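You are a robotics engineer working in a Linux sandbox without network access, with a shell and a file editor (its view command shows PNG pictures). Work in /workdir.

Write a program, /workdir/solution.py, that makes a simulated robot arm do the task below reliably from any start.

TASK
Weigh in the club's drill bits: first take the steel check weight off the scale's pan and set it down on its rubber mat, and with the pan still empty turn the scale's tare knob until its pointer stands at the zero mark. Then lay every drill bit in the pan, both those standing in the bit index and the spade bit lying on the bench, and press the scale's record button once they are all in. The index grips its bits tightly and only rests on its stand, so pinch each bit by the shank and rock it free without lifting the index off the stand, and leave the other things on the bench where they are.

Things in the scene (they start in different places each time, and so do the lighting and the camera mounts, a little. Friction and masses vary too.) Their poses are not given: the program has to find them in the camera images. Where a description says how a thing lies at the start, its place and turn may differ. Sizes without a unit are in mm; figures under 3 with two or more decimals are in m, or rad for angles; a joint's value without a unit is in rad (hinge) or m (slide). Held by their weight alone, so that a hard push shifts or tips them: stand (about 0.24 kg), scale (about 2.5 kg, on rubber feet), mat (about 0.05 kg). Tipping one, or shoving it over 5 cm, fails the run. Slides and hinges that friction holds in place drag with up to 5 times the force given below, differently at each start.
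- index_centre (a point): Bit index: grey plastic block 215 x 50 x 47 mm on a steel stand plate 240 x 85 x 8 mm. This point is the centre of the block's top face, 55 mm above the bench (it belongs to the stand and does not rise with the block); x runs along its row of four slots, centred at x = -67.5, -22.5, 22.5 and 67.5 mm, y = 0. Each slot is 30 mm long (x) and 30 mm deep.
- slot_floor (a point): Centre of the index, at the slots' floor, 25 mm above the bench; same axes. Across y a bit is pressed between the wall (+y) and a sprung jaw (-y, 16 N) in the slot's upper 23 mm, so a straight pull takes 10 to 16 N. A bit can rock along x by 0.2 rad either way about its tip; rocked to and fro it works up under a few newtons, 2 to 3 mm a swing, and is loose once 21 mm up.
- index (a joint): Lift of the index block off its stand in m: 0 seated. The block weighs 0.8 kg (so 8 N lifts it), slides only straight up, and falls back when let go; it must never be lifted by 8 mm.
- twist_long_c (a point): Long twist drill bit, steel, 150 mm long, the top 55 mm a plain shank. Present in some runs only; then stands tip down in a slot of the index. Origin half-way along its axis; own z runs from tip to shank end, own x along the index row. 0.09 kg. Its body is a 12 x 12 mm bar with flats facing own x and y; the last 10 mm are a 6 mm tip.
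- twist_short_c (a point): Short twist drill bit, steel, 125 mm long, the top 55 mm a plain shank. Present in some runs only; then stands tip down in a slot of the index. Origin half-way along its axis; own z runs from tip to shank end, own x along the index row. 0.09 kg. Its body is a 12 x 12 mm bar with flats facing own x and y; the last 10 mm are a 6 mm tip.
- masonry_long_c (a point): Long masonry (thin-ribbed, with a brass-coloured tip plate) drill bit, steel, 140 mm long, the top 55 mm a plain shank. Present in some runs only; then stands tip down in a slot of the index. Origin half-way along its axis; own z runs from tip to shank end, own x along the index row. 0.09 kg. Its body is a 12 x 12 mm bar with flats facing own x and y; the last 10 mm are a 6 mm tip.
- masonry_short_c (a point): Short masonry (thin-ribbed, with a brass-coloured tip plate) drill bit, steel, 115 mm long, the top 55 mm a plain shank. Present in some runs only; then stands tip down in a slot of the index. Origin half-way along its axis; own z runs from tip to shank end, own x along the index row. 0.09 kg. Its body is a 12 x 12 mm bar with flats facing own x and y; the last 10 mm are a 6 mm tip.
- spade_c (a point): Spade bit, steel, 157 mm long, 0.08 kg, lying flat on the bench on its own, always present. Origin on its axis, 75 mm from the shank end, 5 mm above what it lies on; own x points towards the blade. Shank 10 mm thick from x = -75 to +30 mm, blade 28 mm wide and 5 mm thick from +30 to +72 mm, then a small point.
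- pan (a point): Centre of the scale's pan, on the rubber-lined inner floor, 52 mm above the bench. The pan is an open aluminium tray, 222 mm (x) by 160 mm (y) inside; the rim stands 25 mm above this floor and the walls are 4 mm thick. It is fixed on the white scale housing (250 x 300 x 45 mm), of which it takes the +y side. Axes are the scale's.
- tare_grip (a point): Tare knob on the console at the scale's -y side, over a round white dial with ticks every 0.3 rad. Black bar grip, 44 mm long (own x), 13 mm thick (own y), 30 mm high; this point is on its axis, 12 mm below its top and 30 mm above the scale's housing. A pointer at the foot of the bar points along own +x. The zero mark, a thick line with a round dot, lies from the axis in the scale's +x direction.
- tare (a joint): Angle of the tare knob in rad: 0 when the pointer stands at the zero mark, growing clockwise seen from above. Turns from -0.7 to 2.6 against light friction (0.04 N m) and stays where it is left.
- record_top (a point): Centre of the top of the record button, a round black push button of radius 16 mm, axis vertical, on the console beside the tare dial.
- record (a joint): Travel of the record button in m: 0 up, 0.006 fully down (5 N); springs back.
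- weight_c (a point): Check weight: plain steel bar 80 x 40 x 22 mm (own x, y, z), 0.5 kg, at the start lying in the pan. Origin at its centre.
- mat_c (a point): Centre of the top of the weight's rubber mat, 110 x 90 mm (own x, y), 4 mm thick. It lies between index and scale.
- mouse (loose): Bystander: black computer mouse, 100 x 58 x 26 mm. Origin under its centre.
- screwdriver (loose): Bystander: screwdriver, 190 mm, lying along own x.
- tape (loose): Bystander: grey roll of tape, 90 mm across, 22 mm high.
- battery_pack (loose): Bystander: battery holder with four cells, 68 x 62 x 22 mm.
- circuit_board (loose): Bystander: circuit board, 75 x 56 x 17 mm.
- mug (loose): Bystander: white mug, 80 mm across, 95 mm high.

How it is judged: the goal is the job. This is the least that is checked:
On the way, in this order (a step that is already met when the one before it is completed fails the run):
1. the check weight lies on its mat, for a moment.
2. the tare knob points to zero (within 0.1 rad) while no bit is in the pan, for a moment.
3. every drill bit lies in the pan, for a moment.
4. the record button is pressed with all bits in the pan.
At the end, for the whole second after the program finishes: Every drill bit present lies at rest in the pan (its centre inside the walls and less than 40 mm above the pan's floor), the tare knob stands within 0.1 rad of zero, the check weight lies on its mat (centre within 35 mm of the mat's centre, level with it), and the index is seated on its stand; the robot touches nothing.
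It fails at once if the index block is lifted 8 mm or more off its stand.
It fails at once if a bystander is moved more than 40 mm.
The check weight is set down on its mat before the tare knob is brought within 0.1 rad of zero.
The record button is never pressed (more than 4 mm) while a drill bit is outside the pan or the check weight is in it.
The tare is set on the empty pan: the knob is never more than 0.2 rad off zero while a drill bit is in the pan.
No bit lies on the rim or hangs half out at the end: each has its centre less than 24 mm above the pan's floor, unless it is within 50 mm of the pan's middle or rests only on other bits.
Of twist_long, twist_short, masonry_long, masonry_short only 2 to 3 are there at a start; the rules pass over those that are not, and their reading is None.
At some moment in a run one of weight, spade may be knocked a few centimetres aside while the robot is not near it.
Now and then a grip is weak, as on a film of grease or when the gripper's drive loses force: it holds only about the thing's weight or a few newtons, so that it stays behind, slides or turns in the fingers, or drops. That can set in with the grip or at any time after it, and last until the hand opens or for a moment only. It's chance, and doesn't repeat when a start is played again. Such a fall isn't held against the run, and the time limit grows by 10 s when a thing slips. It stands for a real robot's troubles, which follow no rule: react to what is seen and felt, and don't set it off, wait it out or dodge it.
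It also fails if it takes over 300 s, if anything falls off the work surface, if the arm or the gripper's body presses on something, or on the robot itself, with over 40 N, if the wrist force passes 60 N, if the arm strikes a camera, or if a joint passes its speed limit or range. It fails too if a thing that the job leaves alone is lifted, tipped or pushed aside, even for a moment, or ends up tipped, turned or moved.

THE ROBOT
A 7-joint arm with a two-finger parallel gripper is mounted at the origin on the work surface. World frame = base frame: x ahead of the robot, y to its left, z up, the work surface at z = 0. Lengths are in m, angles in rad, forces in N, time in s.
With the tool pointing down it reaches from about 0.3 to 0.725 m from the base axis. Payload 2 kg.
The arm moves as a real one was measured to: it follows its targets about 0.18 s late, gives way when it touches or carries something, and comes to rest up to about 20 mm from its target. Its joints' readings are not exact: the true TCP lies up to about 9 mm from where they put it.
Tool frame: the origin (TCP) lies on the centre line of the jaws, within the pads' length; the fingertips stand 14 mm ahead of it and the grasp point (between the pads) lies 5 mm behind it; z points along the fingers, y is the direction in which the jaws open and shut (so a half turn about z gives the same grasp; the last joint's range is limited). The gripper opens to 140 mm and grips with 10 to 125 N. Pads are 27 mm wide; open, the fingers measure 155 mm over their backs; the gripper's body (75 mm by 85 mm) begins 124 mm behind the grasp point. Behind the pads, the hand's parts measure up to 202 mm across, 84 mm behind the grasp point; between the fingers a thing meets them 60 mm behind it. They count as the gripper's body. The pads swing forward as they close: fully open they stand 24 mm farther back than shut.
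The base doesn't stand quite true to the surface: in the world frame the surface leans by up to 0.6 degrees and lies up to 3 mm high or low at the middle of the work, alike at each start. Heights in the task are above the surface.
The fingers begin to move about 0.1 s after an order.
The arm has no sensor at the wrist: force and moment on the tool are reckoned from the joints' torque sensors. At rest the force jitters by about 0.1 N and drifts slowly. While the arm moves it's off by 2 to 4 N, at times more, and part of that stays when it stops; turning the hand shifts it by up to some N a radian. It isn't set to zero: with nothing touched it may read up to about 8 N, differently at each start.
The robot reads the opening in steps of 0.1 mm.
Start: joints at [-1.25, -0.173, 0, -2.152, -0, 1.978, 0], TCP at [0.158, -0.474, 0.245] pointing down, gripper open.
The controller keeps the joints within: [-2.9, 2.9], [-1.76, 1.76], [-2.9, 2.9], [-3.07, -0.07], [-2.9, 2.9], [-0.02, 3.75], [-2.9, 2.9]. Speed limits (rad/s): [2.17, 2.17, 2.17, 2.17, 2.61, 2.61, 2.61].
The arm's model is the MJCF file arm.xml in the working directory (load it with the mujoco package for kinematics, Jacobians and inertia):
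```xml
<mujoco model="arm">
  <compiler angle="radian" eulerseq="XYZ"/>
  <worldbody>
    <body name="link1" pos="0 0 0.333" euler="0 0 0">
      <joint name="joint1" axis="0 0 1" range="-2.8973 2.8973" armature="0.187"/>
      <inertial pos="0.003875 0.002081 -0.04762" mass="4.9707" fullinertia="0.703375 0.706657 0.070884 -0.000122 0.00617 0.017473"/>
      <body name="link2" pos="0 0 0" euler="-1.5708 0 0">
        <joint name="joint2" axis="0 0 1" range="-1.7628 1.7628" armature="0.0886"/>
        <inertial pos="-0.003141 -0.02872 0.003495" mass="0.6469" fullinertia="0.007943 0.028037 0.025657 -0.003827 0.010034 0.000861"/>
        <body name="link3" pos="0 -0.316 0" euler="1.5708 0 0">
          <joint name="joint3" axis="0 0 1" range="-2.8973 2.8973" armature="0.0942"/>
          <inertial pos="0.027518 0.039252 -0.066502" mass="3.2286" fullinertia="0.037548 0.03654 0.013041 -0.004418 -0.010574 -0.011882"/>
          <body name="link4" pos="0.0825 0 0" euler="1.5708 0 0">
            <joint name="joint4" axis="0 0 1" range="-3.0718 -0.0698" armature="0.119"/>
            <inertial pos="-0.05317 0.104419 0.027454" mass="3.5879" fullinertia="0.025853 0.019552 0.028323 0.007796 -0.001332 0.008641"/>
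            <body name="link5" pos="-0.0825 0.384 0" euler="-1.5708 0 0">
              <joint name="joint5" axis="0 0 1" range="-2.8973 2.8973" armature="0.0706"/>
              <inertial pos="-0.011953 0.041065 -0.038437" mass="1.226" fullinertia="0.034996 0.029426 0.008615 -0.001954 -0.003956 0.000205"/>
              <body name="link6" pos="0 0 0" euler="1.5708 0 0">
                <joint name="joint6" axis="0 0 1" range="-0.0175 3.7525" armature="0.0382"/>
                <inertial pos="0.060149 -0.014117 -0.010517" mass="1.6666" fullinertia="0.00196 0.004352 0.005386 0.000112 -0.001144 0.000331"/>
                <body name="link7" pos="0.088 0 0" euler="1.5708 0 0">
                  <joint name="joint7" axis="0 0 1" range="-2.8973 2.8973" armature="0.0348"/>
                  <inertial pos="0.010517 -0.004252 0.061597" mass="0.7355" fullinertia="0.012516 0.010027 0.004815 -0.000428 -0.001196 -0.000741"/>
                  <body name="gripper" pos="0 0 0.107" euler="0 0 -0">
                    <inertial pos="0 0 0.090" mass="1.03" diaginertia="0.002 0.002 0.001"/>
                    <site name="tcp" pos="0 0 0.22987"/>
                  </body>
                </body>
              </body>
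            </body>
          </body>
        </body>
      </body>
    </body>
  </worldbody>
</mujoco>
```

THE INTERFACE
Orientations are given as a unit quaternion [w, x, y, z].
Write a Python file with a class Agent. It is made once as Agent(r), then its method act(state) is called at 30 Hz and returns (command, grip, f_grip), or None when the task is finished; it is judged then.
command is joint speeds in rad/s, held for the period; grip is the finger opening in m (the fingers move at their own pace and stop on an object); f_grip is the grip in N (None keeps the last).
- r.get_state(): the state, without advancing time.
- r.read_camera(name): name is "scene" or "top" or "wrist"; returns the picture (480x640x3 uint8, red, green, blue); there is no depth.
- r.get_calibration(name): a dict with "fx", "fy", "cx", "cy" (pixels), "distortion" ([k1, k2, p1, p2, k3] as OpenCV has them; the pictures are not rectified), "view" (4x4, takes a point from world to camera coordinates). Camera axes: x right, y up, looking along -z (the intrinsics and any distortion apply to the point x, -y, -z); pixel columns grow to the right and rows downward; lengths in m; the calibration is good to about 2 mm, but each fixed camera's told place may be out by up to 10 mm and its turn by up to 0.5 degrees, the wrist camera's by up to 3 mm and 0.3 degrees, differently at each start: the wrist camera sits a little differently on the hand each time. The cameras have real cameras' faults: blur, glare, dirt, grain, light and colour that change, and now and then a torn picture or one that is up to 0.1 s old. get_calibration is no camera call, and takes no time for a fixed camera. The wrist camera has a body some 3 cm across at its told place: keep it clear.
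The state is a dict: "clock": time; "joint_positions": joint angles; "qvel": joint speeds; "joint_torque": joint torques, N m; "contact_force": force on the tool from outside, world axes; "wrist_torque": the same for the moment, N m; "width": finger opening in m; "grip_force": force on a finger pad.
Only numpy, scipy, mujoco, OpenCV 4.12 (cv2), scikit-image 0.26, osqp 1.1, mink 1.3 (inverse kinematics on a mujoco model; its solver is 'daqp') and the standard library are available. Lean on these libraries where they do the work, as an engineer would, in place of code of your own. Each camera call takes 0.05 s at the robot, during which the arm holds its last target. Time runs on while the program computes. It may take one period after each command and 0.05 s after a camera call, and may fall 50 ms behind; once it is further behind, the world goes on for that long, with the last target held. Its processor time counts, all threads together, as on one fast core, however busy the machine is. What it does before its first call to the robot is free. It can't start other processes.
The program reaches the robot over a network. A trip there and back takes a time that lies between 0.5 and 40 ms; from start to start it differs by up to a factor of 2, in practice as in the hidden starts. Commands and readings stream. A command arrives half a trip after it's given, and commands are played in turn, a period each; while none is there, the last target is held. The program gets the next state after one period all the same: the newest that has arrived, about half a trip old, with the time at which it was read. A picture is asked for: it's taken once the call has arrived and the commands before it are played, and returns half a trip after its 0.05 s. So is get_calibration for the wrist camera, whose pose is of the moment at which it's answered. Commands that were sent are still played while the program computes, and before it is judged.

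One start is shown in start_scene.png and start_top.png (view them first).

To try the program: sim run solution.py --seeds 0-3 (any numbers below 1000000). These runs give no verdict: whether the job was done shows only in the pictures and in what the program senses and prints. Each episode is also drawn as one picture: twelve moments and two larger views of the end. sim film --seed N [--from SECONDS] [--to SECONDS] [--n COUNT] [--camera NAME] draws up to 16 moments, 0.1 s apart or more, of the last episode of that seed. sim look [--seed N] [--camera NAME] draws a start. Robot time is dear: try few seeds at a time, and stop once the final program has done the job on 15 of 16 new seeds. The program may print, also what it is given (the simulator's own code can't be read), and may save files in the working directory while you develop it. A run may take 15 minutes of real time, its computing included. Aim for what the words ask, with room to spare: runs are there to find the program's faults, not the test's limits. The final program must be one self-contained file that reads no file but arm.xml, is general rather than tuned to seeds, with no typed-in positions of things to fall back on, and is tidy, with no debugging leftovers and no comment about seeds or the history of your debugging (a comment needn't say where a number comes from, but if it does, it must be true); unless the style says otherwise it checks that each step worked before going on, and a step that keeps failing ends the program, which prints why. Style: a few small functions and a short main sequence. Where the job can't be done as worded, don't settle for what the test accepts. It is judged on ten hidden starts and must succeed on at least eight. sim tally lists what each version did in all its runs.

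View /workdir/start_scene.png

View /workdir/start_top.png

```bash
cd /workdir; ls -la; sim --help; sim run --help; sim look --help; sim film --help; nproc; python -V
```

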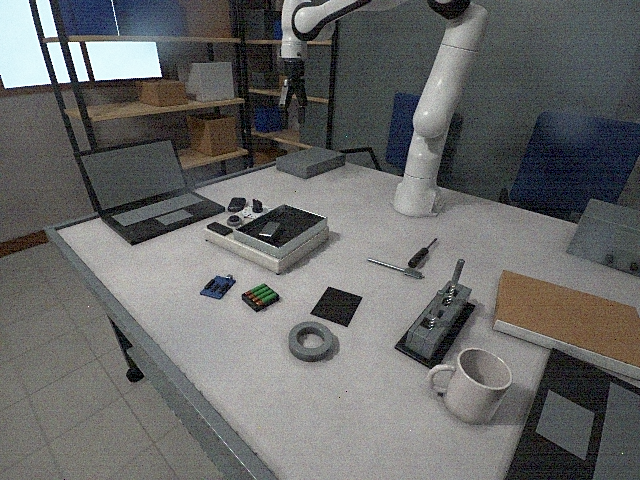

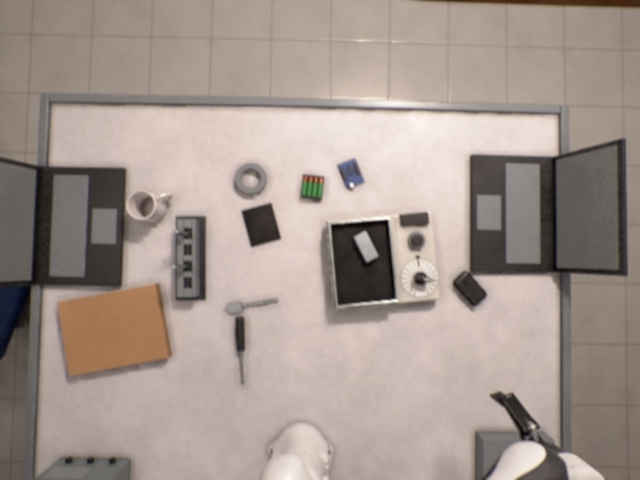

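```text
total 1024
drwxr-xr-x  3 agent agent   4096 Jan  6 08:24 .
drwxr-xr-x 23 root  root    4096 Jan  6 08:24 ..
-rw-r--r--  1 agent agent   2537 Jan  1  1970 arm.xml
drwxr-xr-x  2 agent agent   4096 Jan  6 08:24 pics
-rw-r--r--  1 agent agent 688845 Jan  1  1970 start_scene.png
-rw-r--r--  1 agent agent 338734 Jan  1  1970 start_top.png
usage: sim [-h] {run,look,film,tally} ...

positional arguments:
  {run,look,film,tally}

options:
  -h, --help            show this help message and exit
usage: sim run [-h] [--seeds SEEDS] [--film] program

positional arguments:
  program

options:
  -h, --help     show this help message and exit
  --seeds SEEDS
  --film
usage: sim look [-h] [--seed SEED] [--camera CAMERA]

options:
  -h, --help       show this help message and exit
  --seed SEED
  --camera CAMERA
usage: sim film [-h] [--seed SEED] [--from START] [--to STOP] [--n N]
                [--camera CAMERA]

options:
  -h, --help       show this help message and exit
  --seed SEED
  --from START
  --to STOP
  --n N
  --camera CAMERA
4
Python 3.13.15
```

```bash
cd /workdir; mkdir -p d; cat > probe0.py <<'E'
import numpy as np, pickle, time, os
class Agent:
    def __init__(s,r): s.r=r
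    def act(s,st):
        r=s.r
        d={c:([r.read_camera(c) for _ in range(4)],r.get_calibration(c)) for c in ('top','scene','wrist')}
        d['st']=st
        n=len([f for f in os.listdir('/workdir/d') if f.startswith('start')])
        pickle.dump(d,open(f'/workdir/d/start{n}.pk','wb'))
        np.set_printoptions(precision=4,suppress=True)
        for c in ('top','scene','wrist'): print(c,d[c][1])
        print(st, r.get_state()['clock'])
        return None
E
sim run probe0.py --seeds 0-1; ls d pics; for s in 2 3 4 5 6 7; do sim look --seed $s --camera top; done; sim tally
```

```text
seed 0: ran (2.08 s)
  peaks (forces smoothed over 0.04 s; joint_speed as a share of its limit): {'wrist_N': 0.06, 'joint_speed': 0.0}
  printed:
    top {'fx': 433.78, 'fy': 433.28, 'cx': 318.95, 'cy': 238.38, 'distortion': array([-0.0547,  0.0615,  0.0004,  0.0008, -0.0205]), 'view': array([[-0.0102, -0.9999, -0.0052, -0.0346],
           [ 0.9965, -0.0106,  0.0832, -0.6245],
           [-0.0833, -0.0043,  0.9965, -1.174 ],
           [ 0.    ,  0.    ,  0.    ,  1.    ]])}
    scene {'fx': 324.32, 'fy': 322.99, 'cx': 300.79, 'cy': 246.64, 'distortion': array([ 0.023, -0.038,  0.   ,  0.   ,  0.   ]), 'view': array([[-0.678 ,  0.7349,  0.0173,  0.4269],
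           [-0.3856, -0.3757,  0.8427,  0.157 ],
           [ 0.6258,  0.5647,  0.5381, -1.2351],
           [ 0.    ,  0.    ,  0.    ,  1.    ]])}
    wrist {'fx': 432.1733333333333, 'fy': 434.3066666666667, 'cx': 319.5, 'cy': 239.5, 'distortion': array([-0.048,  0.06 ,  0.   ,  0.   ,  0.   ]), 'view': array([[ 0.9488,  0.3158,  0.0003,  0.0237],
           [-0.3084,  0.9268, -0.2141,  0.5142],
           [-0.0679,  0.203 ,  0.9768, -0.3515],
           [ 0.    ,  0.    ,  0.    ,  1.    ]])}
    {'clock': 0.0, 'joint_positions': array([-1.25  , -0.1715,  0.    , -2.1526, -0.    ,  1.9781,  0.    ]), 'qvel': array([-0.0016, -0.0007, -0.0017, -0.0004,  0.0001,  0.0027,  0.0006]), 'joint_torque': array([ -1.1042, -26.6155,  -1.185 ,  25.1235,   0.3291,   2.9236,
             0.0859]), 'contact_force': array([ 1.6945,  0.977 , -1.491 ]), 'wrist_torque': array([ 0.1556, -0.2119,  0.0382]), 'grip_force': 0.0, 'width': 0.139992} 0.775
seed 1: ran (2.07 s)
  peaks (forces smoothed over 0.04 s; joint_speed as a share of its limit): {'wrist_N': 0.06, 'joint_speed': 0.0}
  printed:
    top {'fx': 433.78, 'fy': 433.28, 'cx': 318.95, 'cy': 238.38, 'distortion': array([-0.0547,  0.0615,  0.0004,  0.0008, -0.0205]), 'view': array([[-0.02  , -0.9997, -0.0122, -0.0092],
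           [ 0.9954, -0.021 ,  0.093 , -0.6156],
           [-0.0933, -0.0103,  0.9956, -1.1878],
           [ 0.    ,  0.    ,  0.    ,  1.    ]])}
    scene {'fx': 324.32, 'fy': 322.99, 'cx': 300.79, 'cy': 246.64, 'distortion': array([ 0.023, -0.038,  0.   ,  0.   ,  0.   ]), 'view': array([[-0.6527,  0.7575,  0.0139,  0.4088],
           [-0.3867, -0.3489,  0.8537,  0.1715],
           [ 0.6515,  0.5518,  0.5206, -1.219 ],
           [ 0.    ,  0.    ,  0.    ,  1.    ]])}
    wrist {'fx': 432.1733333333333, 'fy': 434.3066666666667, 'cx': 319.5, 'cy': 239.5, 'distortion': array([-0.048,  0.06 ,  0.   ,  0.   ,  0.   ]), 'view': array([[ 0.9488,  0.3158,  0.0003,  0.0237],
           [-0.3084,  0.9268, -0.2141,  0.5142],
           [-0.0679,  0.203 ,  0.9768, -0.3515],
           [ 0.    ,  0.    ,  0.    ,  1.    ]])}
    {'clock': 0.0, 'joint_positions': array([-1.25  , -0.1715,  0.    , -2.1526,  0.    ,  1.9782, -0.    ]), 'qvel': array([-0.0014, -0.0001,  0.0012,  0.0009,  0.0003,  0.0016,  0.001 ]), 'joint_torque': array([  0.5877, -26.2811,   0.535 ,  24.0953,   0.803 ,   2.4581,
            -0.0077]), 'contact_force': array([-0.4844, -2.5568, -0.4283]), 'wrist_torque': array([-0.0264,  0.0003, -0.0434]), 'grip_force': 0.0, 'width': 0.139992} 0.7583
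2 run
d:
start0.pk
start1.pk

pics:
picture: /workdir/pics/look_1.png
picture: /workdir/pics/look_2.png
picture: /workdir/pics/look_3.png
picture: /workdir/pics/look_4.png
picture: /workdir/pics/look_5.png
picture: /workdir/pics/look_6.png
version 1, probe0.py: 2 runs, on seeds 0-1; peak wrist force 0 N, highest fall 0 mm, largest shift of a thing to be left alone 0 mm
The program as it stands hasn't run.
```

```bash
cd /workdir; python -c "
import cv2,numpy as np,pickle
ims=[cv2.imread(f'pics/look_{i}.png') for i in range(1,7)]
print([i.shape for i in ims])
cv2.imwrite('d/m.png',np.vstack([np.hstack(ims[0:3]),np.hstack(ims[3:6])]))
d=pickle.load(open('d/start0.pk','rb'));e=pickle.load(open('d/start1.pk','rb'))
cv2.imwrite('d/m2.png',np.vstack([np.hstack([x[c][0][0] for c in ('top','scene','wrist')]) for x in (d,e)])[...,::-1])
"
```

View /workdir/d/m.png

View /workdir/d/m2.png

```text
[(480, 640, 3), (480, 640, 3), (480, 640, 3), (480, 640, 3), (480, 640, 3), (480, 640, 3)]
```

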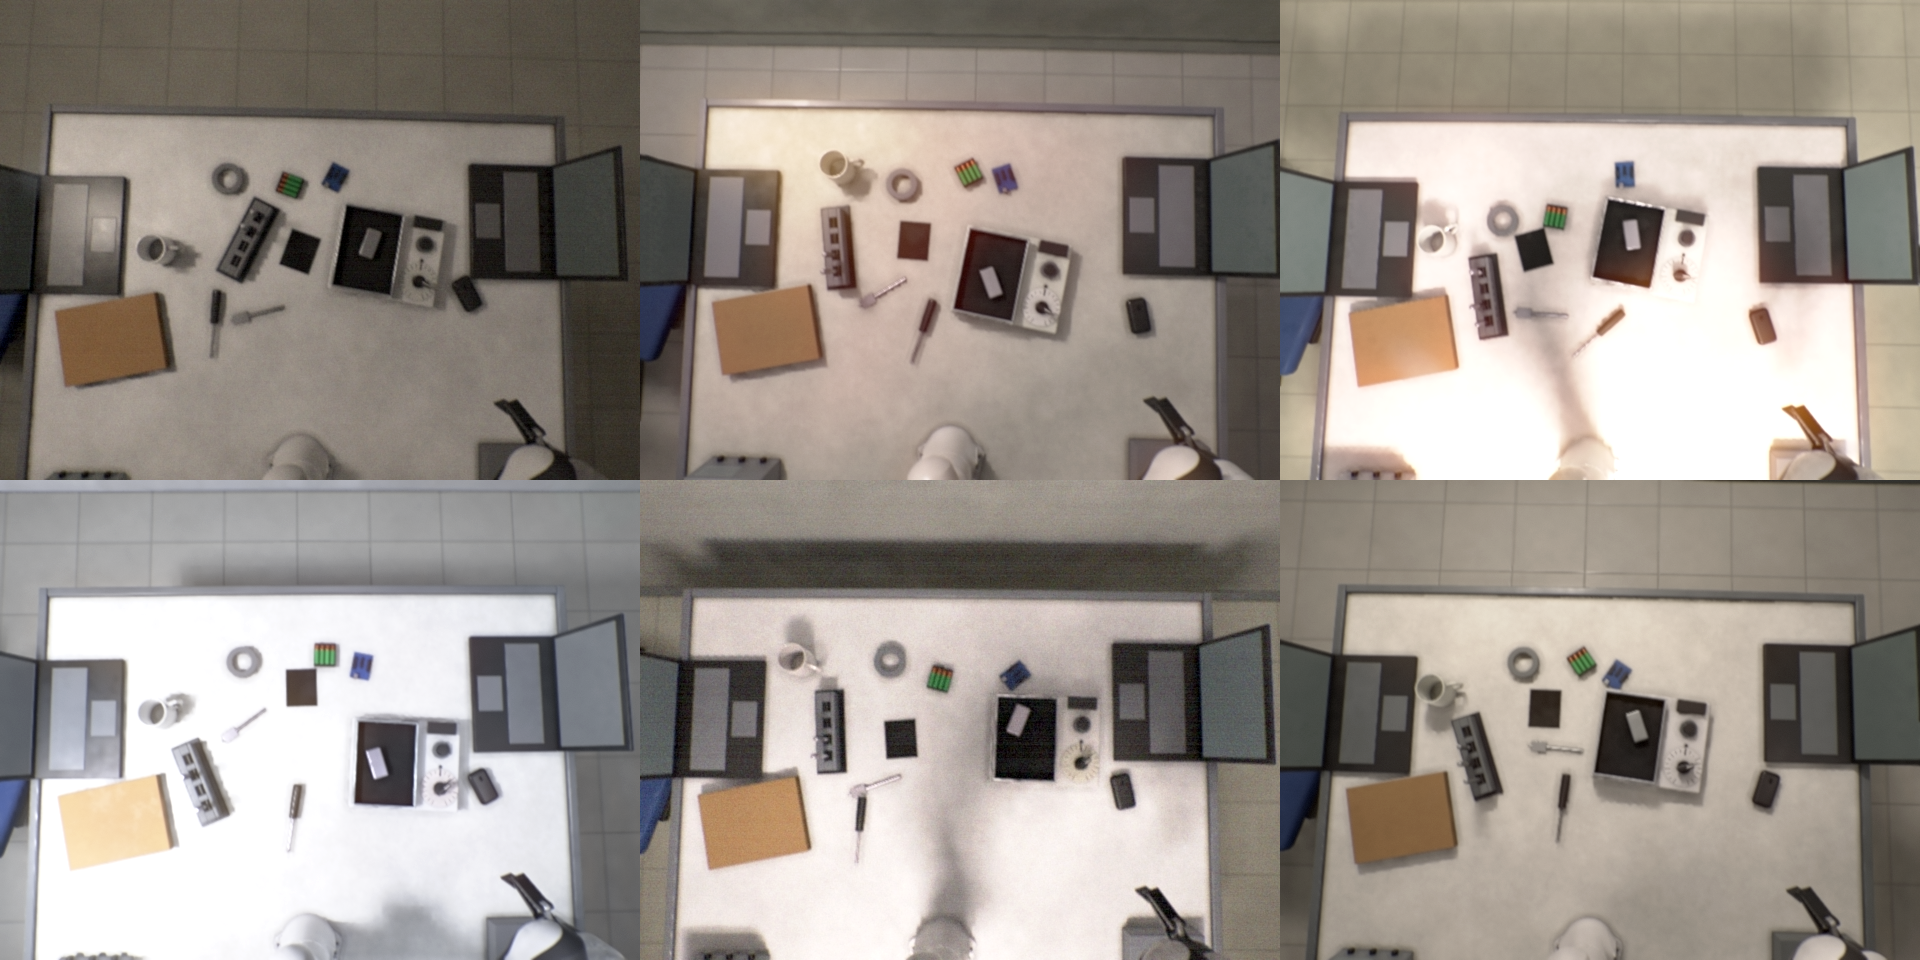

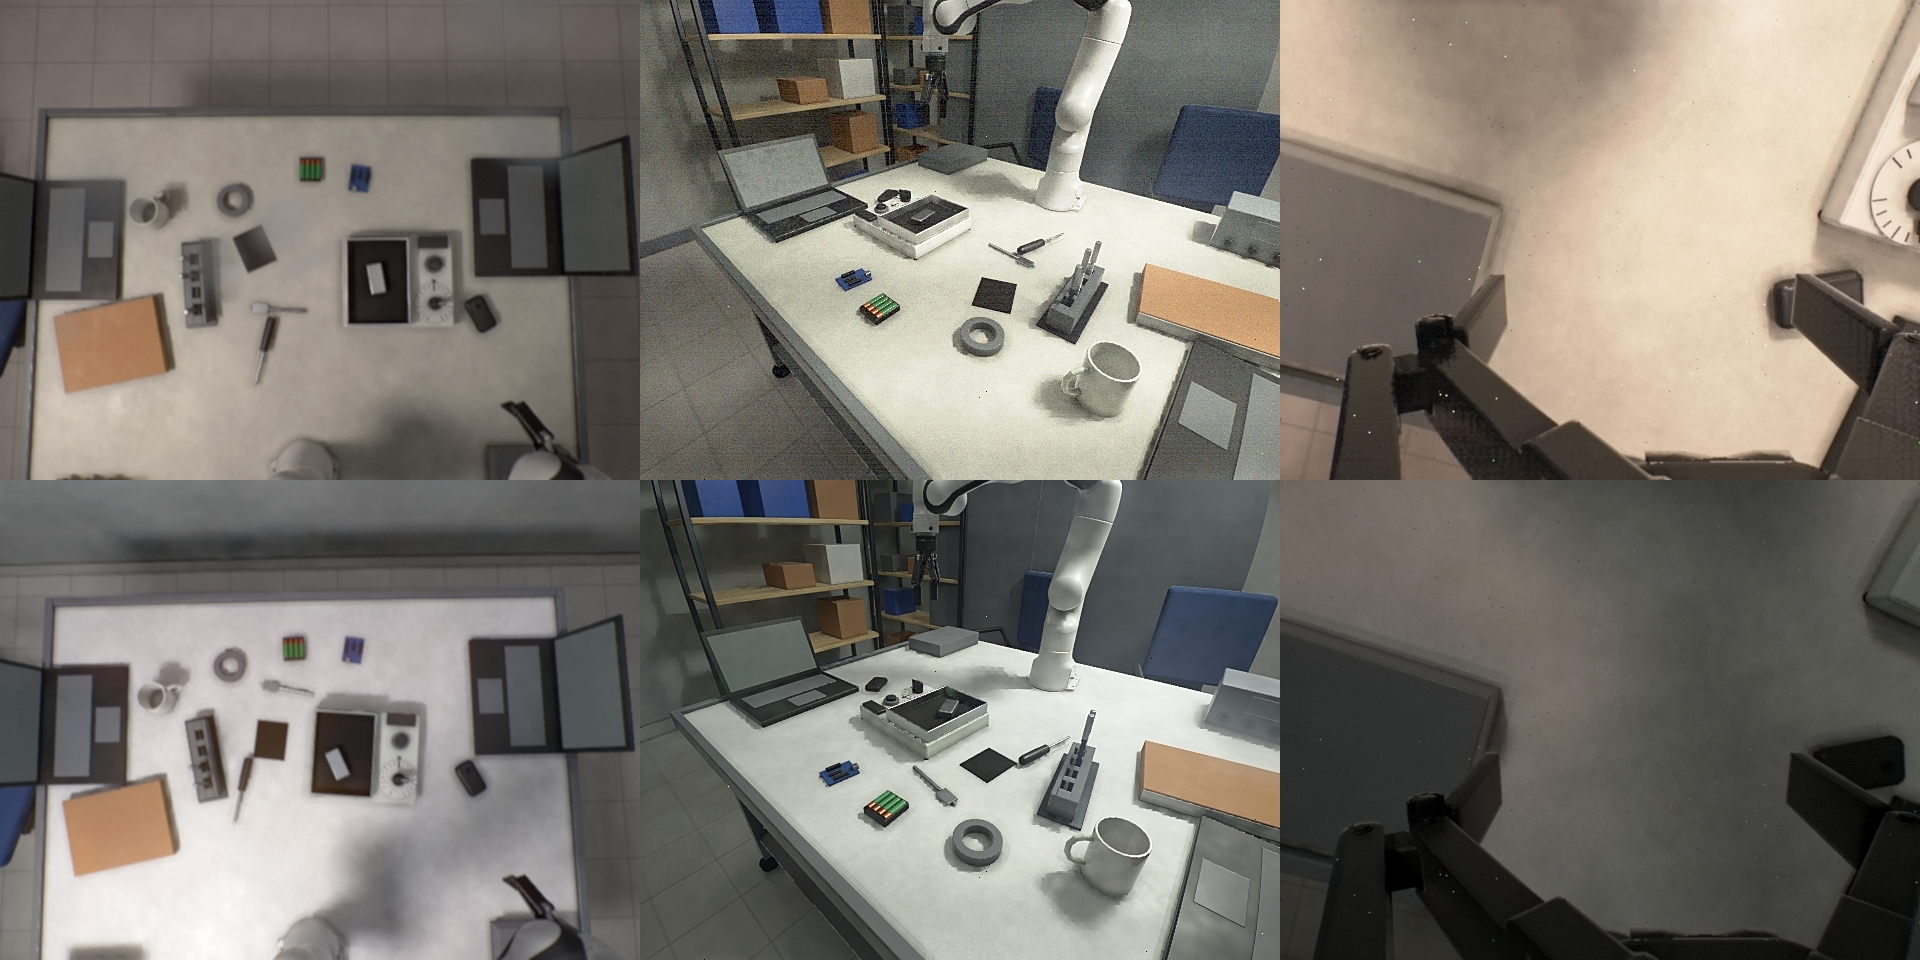

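```bash
cd /workdir; cat > t1.py <<'E'
import numpy as np,pickle,mujoco,cv2
np.set_printoptions(precision=4,suppress=True)
m=mujoco.MjModel.from_xml_path('arm.xml');d=mujoco.MjData(m)
for n in (0,1):
    D=pickle.load(open(f'd/start{n}.pk','rb'))
    d.qpos[:]=D['st']['joint_positions'];mujoco.mj_forward(m,d)
    T=np.eye(4);T[:3,:3]=d.site_xmat[0].reshape(3,3);T[:3,3]=d.site_xpos[0]
    print(T);print(np.linalg.inv(T)@np.linalg.inv(D['wrist'][1]['view']))
    c=D['top'][1]
    print(np.linalg.inv(c['view'])[:3,3],np.linalg.inv(D['scene'][1]['view'])[:3,3])
    # ortho
    X,Y=np.meshgrid(0.9-np.arange(700)*.001,0.6-np.arange(1200)*.001,indexing='ij')
    P=np.stack([X,Y,X*0+.03],-1).reshape(-1,3)@c['view'][:3,:3].T+c['view'][:3,3]
    uv=cv2.projectPoints(P*[1,-1,-1],np.zeros(3),np.zeros(3),np.array([[c['fx'],0,c['cx']],[0,c['fy'],c['cy']],[0,0,1]]),c['distortion'])[0].reshape(700,1200,2).astype('f')
    im=cv2.remap(np.mean(D['top'][0],0).astype('u1'),uv,None,cv2.INTER_CUBIC)
    cv2.imwrite(f'd/o{n}.png',im[...,::-1])
E
python t1.py
```

View /workdir/d/o0.png

```text
[[ 0.3153 -0.949  -0.001   0.1575]
 [-0.949  -0.3153  0.0029 -0.4739]
 [-0.003  -0.     -1.      0.2438]
 [ 0.      0.      0.      1.    ]]
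[[-0.0005 -0.9762 -0.217  -0.073 ]
 [-1.      0.0004  0.0004  0.0237]
 [-0.0003  0.217  -0.9762 -0.2094]
 [ 0.      0.      0.      1.    ]]
[ 0.5242 -0.0462  1.2217] [1.1229 0.4427 0.5249]
[[ 0.3153 -0.949  -0.0009  0.1575]
 [-0.949  -0.3153  0.0029 -0.4739]
 [-0.003  -0.     -1.      0.2438]
 [ 0.      0.      0.      1.    ]]
[[-0.0005 -0.9762 -0.217  -0.073 ]
 [-1.      0.0004  0.0004  0.0237]
 [-0.0003  0.217  -0.9762 -0.2095]
 [ 0.      0.      0.      1.    ]]
[ 0.5018 -0.0343  1.2397] [1.1274 0.4228 0.4826]
```

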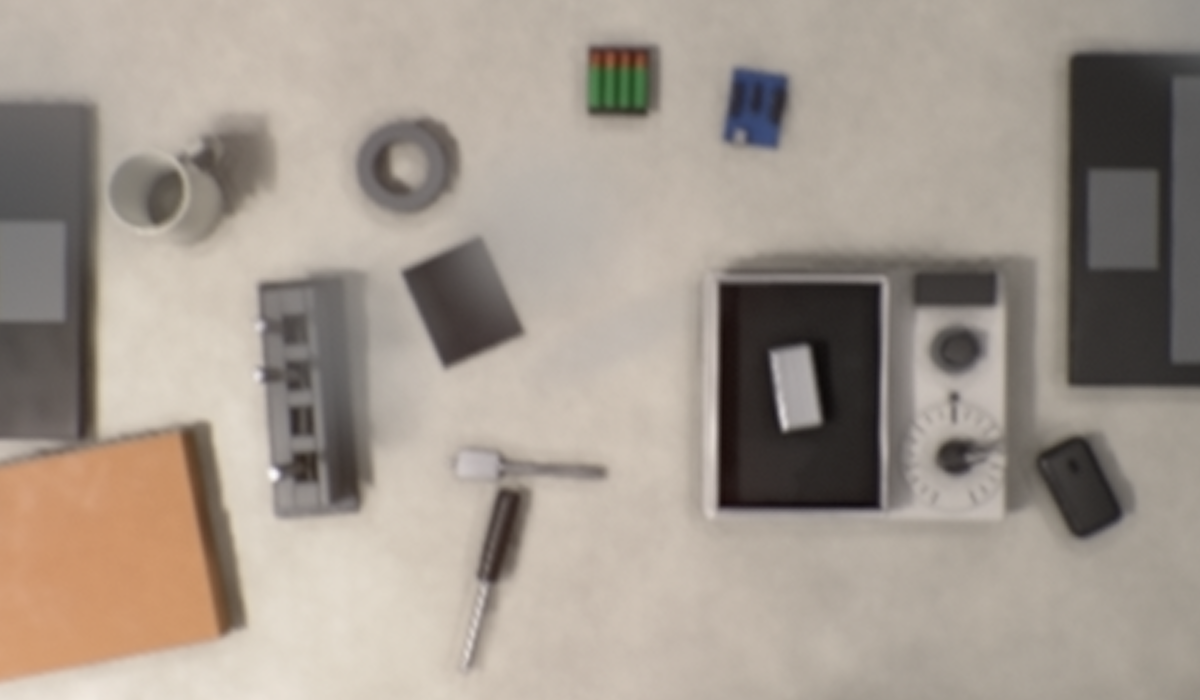

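```bash
cd /workdir; cat > lib0.py <<'E'
import numpy as np, pickle, mujoco, cv2
from scipy.spatial.transform import Rotation as Rot
DT=1/30
def down(yaw,tilt=0):
    return (Rot.from_euler('z',yaw)*Rot.from_euler('y',-tilt)*Rot.from_euler('x',np.pi)).as_matrix()
class Base:
    def __init__(s,r):
        s.r=r; s.m=mujoco.MjModel.from_xml_path('arm.xml'); s.d=mujoco.MjData(s.m)
        s.g=None; s.log=[]; s.shots=[]; s.grip=.14; s.f=40; s.tag=''
    def fk(s,q):
        s.d.qpos[:]=q; mujoco.mj_kinematics(s.m,s.d); mujoco.mj_comPos(s.m,s.d)
        return s.d.site_xpos[0].copy(), s.d.site_xmat[0].reshape(3,3).copy()
    def ik(s,p,R,q):
        q=q.copy(); J=np.zeros((6,7))
        for _ in range(3):
            p0,R0=s.fk(q); mujoco.mj_jacSite(s.m,s.d,J[:3],J[3:],0)
            e=np.r_[p-p0,Rot.from_matrix(R@R0.T).as_rotvec()]
            Ji=J.T@np.linalg.inv(J@J.T+1e-5*np.eye(6))
            n=np.zeros(7); n[2]=-.03*q[2]
            q+=Ji@(e-J@n)+n
        return q
    def act(s,st):
        s.st=st
        if s.g is None:
            s.qt=st['joint_positions'].copy(); s.qd=s.qt.copy(); s.bias=np.zeros(7); s.p,s.R=s.fk(s.qt); s.g=s.main(); s.ki=0
        try: next(s.g)
        except StopIteration:
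            pickle.dump(dict(log=s.log,shots=s.shots),open(s.out,'wb')); return None
        v=np.clip((s.qd+s.bias-s.qt)/DT,-1.8,1.8); s.qt=s.qt+v*DT
        s.log.append(dict(st,qt=s.qt.copy(),qd=s.qd.copy(),tag=s.tag,grip=s.grip))
        return v,s.grip,s.f
    def wait(s,T):
        for _ in range(int(T/DT)): yield
    def settle(s,T,k=2.):
        for _ in range(int(T/DT)):
            s.bias+=k*DT*(s.qd-s.st['joint_positions']); yield
    def move(s,p,R,T):
        p=np.array(p,float);p0,R0=s.p,s.R; w=Rot.from_matrix(R@R0.T).as_rotvec(); n=int(T/DT)
        for i in range(1,n+1):
            u=i/n; u=u**3*(10-15*u+6*u*u)
            s.p=p0+u*(p-p0); s.R=Rot.from_rotvec(u*w).as_matrix()@R0; s.qd=s.ik(s.p,s.R,s.qd); yield
    def shot(s,name,cam='wrist',n=3):
        s.shots.append(dict(name=name,cam=cam,ims=[s.r.read_camera(cam) for _ in range(n)],cal=s.r.get_calibration(cam),st=s.r.get_state()))
E
cat lib0.py > probe1.py; cat >> probe1.py <<'E'
class Agent(Base):
    out='/workdir/d/p1.pk'
    def main(s):
        for name,p,yaw,tilt,T in [('pan',(.52,-.2,.17),0,0,2.5),('knob',(.47,-.34,.13),0,0,1.5),('knob2',(.47,-.34,.13),-1.5,0,2),('mid',(.5,-.1,.25),0,0,2),('spade',(.44,.07,.10),1.5,0,2),('spade2',(.44,.07,.10),0,0,2),('mat',(.58,.13,.22),0,0,2),('index',(.52,.295,.22),0,0,2),('indexside',(.5,.24,.22),1.57,0,2),('indexside2',(.5,.29,.21),1.57,.4,2)]:
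            s.tag=name
            yield from s.move(p,down(yaw,tilt),T)
            s.tag=name+'w'
            yield from s.wait(1)
            s.tag=name+'s'
            yield from s.settle(1.5)
            s.shot(name)
        s.tag='g'
        for g in (.06,.03,0):
            s.grip=g
            yield from s.wait(1.2)
            s.shot(f'g{g}')
E
sim run probe1.py --seeds 0; cat > t2.py <<'E'
import pickle,cv2,numpy as np,sys
from lib0 import *
D=pickle.load(open('d/p1.pk','rb'))
ims=[cv2.putText(np.median(x['ims'],0).astype('u1'),x['name'],(5,20),0,.7,(255,0,0),2) for x in D['shots']]
cv2.imwrite('d/m.png',np.vstack([np.hstack(ims[0:3]),np.hstack(ims[3:6])])[...,::-1])
cv2.imwrite('d/m2.png',np.vstack([np.hstack(ims[7:10]),np.hstack(ims[10:13])])[...,::-1])
b=Base(None);L=D['log'];np.set_printoptions(precision=2,suppress=True,linewidth=200)
for i,l in enumerate(L):
    if i+1==len(L) or L[i+1]['tag']!=l['tag']:
        print(l['tag'],round(l['clock'],2),(b.fk(l['joint_positions'])[0]-b.fk(l['qd'])[0])*1e3,(l['joint_positions']-l['qd'])*1e3,(l['qt']-l['qd'])*1e3,l['contact_force'])
E
python t2.py; python -c "import matplotlib"
```

View /workdir/d/m.png

View /workdir/d/m2.png

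```text
seed 0: ran (52.68 s, 0.07 s of it while the program computed)
  peaks (forces smoothed over 0.04 s; joint_speed as a share of its limit): {'wrist_N': 0.93, 'joint_speed': 0.58}
seed 0 drawn, picture: /workdir/pics/film_3_0.png
1 run
pan 2.46 [-8.29  7.39 -1.2 ] [-55.21 -18.43  55.98 -24.27  14.3   -5.64  21.89] [0. 0. 0. 0. 0. 0. 0.] [-6.67 -1.39 -3.16]
panw 3.46 [-4.61  6.42 -1.65] [-18.62  -8.25  20.26 -12.77  14.21  -5.63   8.71] [0. 0. 0. 0. 0. 0. 0.] [-5.8  -2.34 -2.9 ]
pans 4.96 [ 0.19 -0.07 -0.08] [ 0.48  0.99 -0.43  1.11 -0.15 -0.48 -0.25] [ 18.79  10.01 -20.41  12.77 -15.13  11.21  -8.72] [-7.13 -1.63 -3.36]
knob 6.67 [-0.95  2.15  0.92] [ 34.47  -6.72 -26.31  -7.04 -13.31   0.25  12.28] [ 18.79  10.01 -20.41  12.77 -15.13  11.21  -8.72] [-6.89 -0.95 -2.29]
knobw 7.67 [-1.2  -2.66 -0.05] [ 27.56   1.26 -26.3    1.03 -13.32   0.85   4.87] [ 18.79  10.01 -20.41  12.77 -15.13  11.21  -8.72] [-7.32 -0.05 -3.41]
knobs 9.17 [ 0.02 -0.88 -0.2 ] [-0.53  1.26  0.72  1.02 -3.81  0.84  1.7 ] [-19.49   6.25  15.71   9.69  20.12   8.64 -21.89] [-7.85 -1.6  -2.48]
knob2 11.38 [ 0.06 -0.84 -0.22] [-11.93   1.25   9.14   1.01   3.4    0.87 -64.42] [-19.49   6.25  15.71   9.69  20.12   8.64 -21.89] [-0.01  0.66 -3.37]
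knob2w 12.38 [ 0.06 -0.85 -0.22] [-11.93   1.25   9.14   1.02   3.39   0.88 -29.19] [-19.49   6.25  15.71   9.69  20.12   8.64 -21.89] [ 1.72  1.4  -3.6 ]
knob2s 13.88 [ 1.7   1.41 -0.21] [-7.14  1.24  9.15  1.02  3.38  0.88  0.5 ] [ 12.53   2.54 -11.72   6.61   9.95   6.05  11.22] [ 1.8   0.82 -2.47]
mid 16.08 [10.49 -2.19 -4.92] [-23.15  16.61  22.79   1.17   1.66  34.73  55.23] [ 12.53   2.54 -11.72   6.61   9.95   6.05  11.22] [-6.05 -0.41 -2.53]
midw 17.08 [10.18  0.1  -3.94] [-5.37 14.32  8.8   1.17  1.67 31.87 26.78] [ 12.53   2.54 -11.72   6.61   9.95   6.05  11.22] [-6.59 -1.55 -2.68]
mids 18.58 [0.19 0.39 0.47] [ 0.08 -0.01 -0.18  1.18  1.69 -1.11 -1.06] [ 18.52 -14.76 -20.97   3.09   4.92 -25.61 -14.85] [-6.59 -2.42 -3.22]
spade 20.79 [-6.08 -2.48  8.4 ] [-11.53 -14.5    7.15  16.09   3.9  -55.11  27.82] [ 18.52 -14.76 -20.97   3.09   4.92 -25.61 -14.85] [ -4.78 -10.5   -1.2 ]
spadew 21.79 [-6.49 -0.8   6.29] [ -0.18 -11.36  -1.08  12.95   3.89 -48.36  -1.36] [ 18.52 -14.76 -20.97   3.09   4.92 -25.61 -14.85] [ -5.32 -10.97  -1.82]
spades 23.29 [ 0.02  0.6  -0.06] [ 0.84  0.42 -1.08  0.28  3.87  0.13 -1.85] [ 17.11  -2.45 -17.71 -10.87  -6.74  24.79  -9.98] [ -4.29 -10.97  -2.62]
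spade2 25.5 [ 0.28  0.42 -0.05] [ 11.07   0.47 -12.12   0.06   2.05   1.19 -63.2 ] [ 17.11  -2.45 -17.71 -10.87  -6.74  24.79  -9.98] [-6.87 -2.25 -1.19]
spade2w 26.5 [ 0.23  0.42 -0.09] [ 11.05   0.47 -12.1   -0.03   2.06   1.19 -27.83] [ 17.11  -2.45 -17.71 -10.87  -6.74  24.79  -9.98] [-6.97 -2.64 -0.03]
spade2s 28.0 [ 0.08  0.97 -0.14] [ 5.75  0.48 -4.85 -0.12  2.05  1.18  0.39] [-14.39  -3.83  15.75 -10.63 -12.91  21.23  20.31] [-6.95 -2.47 -1.37]
mat 30.21 [-0.21 -0.66 -5.24] [-30.13 -26.31  26.13 -55.5    5.92  59.38  -2.58] [-14.39  -3.83  15.75 -10.63 -12.91  21.23  20.31] [-6.35 -1.66 -1.94]
matw 31.21 [ 3.28  0.81 -4.36] [-28.87 -13.25  26.13 -35.55   5.53  49.87  -1.33] [-14.39  -3.83  15.75 -10.63 -12.91  21.23  20.31] [-5.43 -2.02 -2.01]
mats 32.71 [ 0.39  0.04 -0.15] [ 0.61  1.76 -0.51  2.04 -0.37 -0.76  1.29] [ 20.83  10.62 -18.69  26.28 -17.31 -29.38  18.45] [-5.94 -2.02 -1.75]
index 34.92 [ 0.22 -2.55  0.15] [-6.24 -2.96  3.   -3.47 -1.52  0.11 -4.13] [ 20.83  10.62 -18.69  26.28 -17.31 -29.38  18.45] [-5.96 -2.64 -2.41]
indexw 35.92 [ 0.26 -0.92 -0.05] [ 0.3   0.08 -1.14  0.17 -1.52 -0.87 -0.09] [ 20.83  10.62 -18.69  26.28 -17.31 -29.38  18.45] [-6.59 -2.52 -3.22]
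indexs 37.42 [ 0.12 -0.56  0.03] [ 0.93  0.06 -1.14  0.31 -1.52 -0.88 -0.08] [ 18.68  10.43 -15.28  25.53 -12.76 -26.74  18.7 ] [-6.81 -2.32 -3.11]
indexside 39.62 [4.4  5.22 0.19] [ 18.11  39.62  -9.6   54.41  -7.07 -37.03  69.55] [ 18.68  10.43 -15.28  25.53 -12.76 -26.74  18.7 ] [-3.84 -9.48 -1.24]
indexsidew 40.62 [3.28 4.35 0.03] [ 18.1   36.52 -10.08  50.31  -7.09 -37.02  32.57] [ 18.68  10.43 -15.28  25.53 -12.76 -26.74  18.7 ] [-3.65 -9.75 -1.49]
indexsides 42.12 [ 0.25 -2.53  0.04] [ 5.45 -3.2  -6.36 -3.96 -7.08  1.38  0.33] [-16.05 -26.59  14.05 -28.6    8.46  23.84 -16.09] [ -3.06 -10.46  -3.22]
indexside2 44.33 [ 0.49 -3.89 -2.21] [ -7.06   1.47   8.73   1.17 -24.22   0.55  12.32] [-16.05 -26.59  14.05 -28.6    8.46  23.84 -16.09] [ -4.82 -11.84  -6.08]
indexside2w 45.33 [ 0.47 -3.63 -1.85] [ -9.16  -0.14   8.73  -1.6  -15.78   2.06   4.8 ] [-16.05 -26.59  14.05 -28.6    8.46  23.84 -16.09] [ -4.85 -11.97  -6.1 ]
indexside2s 46.83 [ 0.41 -0.7  -0.2 ] [-9.15 -0.7   8.17 -1.58  0.33  2.05 -0.82] [ 11.44 -25.14 -12.04 -23.82  23.98  17.67 -19.84] [ -4.47 -11.27  -5.45]
g 51.05 [ 0.67 -1.12 -0.15] [-8.96 -0.8   7.09 -1.6   0.4   2.07 -1.43] [ 11.44 -25.14 -12.04 -23.82  23.98  17.67 -19.84] [ -4.3  -10.57  -5.25]
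Traceback (most recent call last):
  File "<string>", line 1, in <module>
    import matplotlib
ModuleNotFoundError: No module named 'matplotlib'
```

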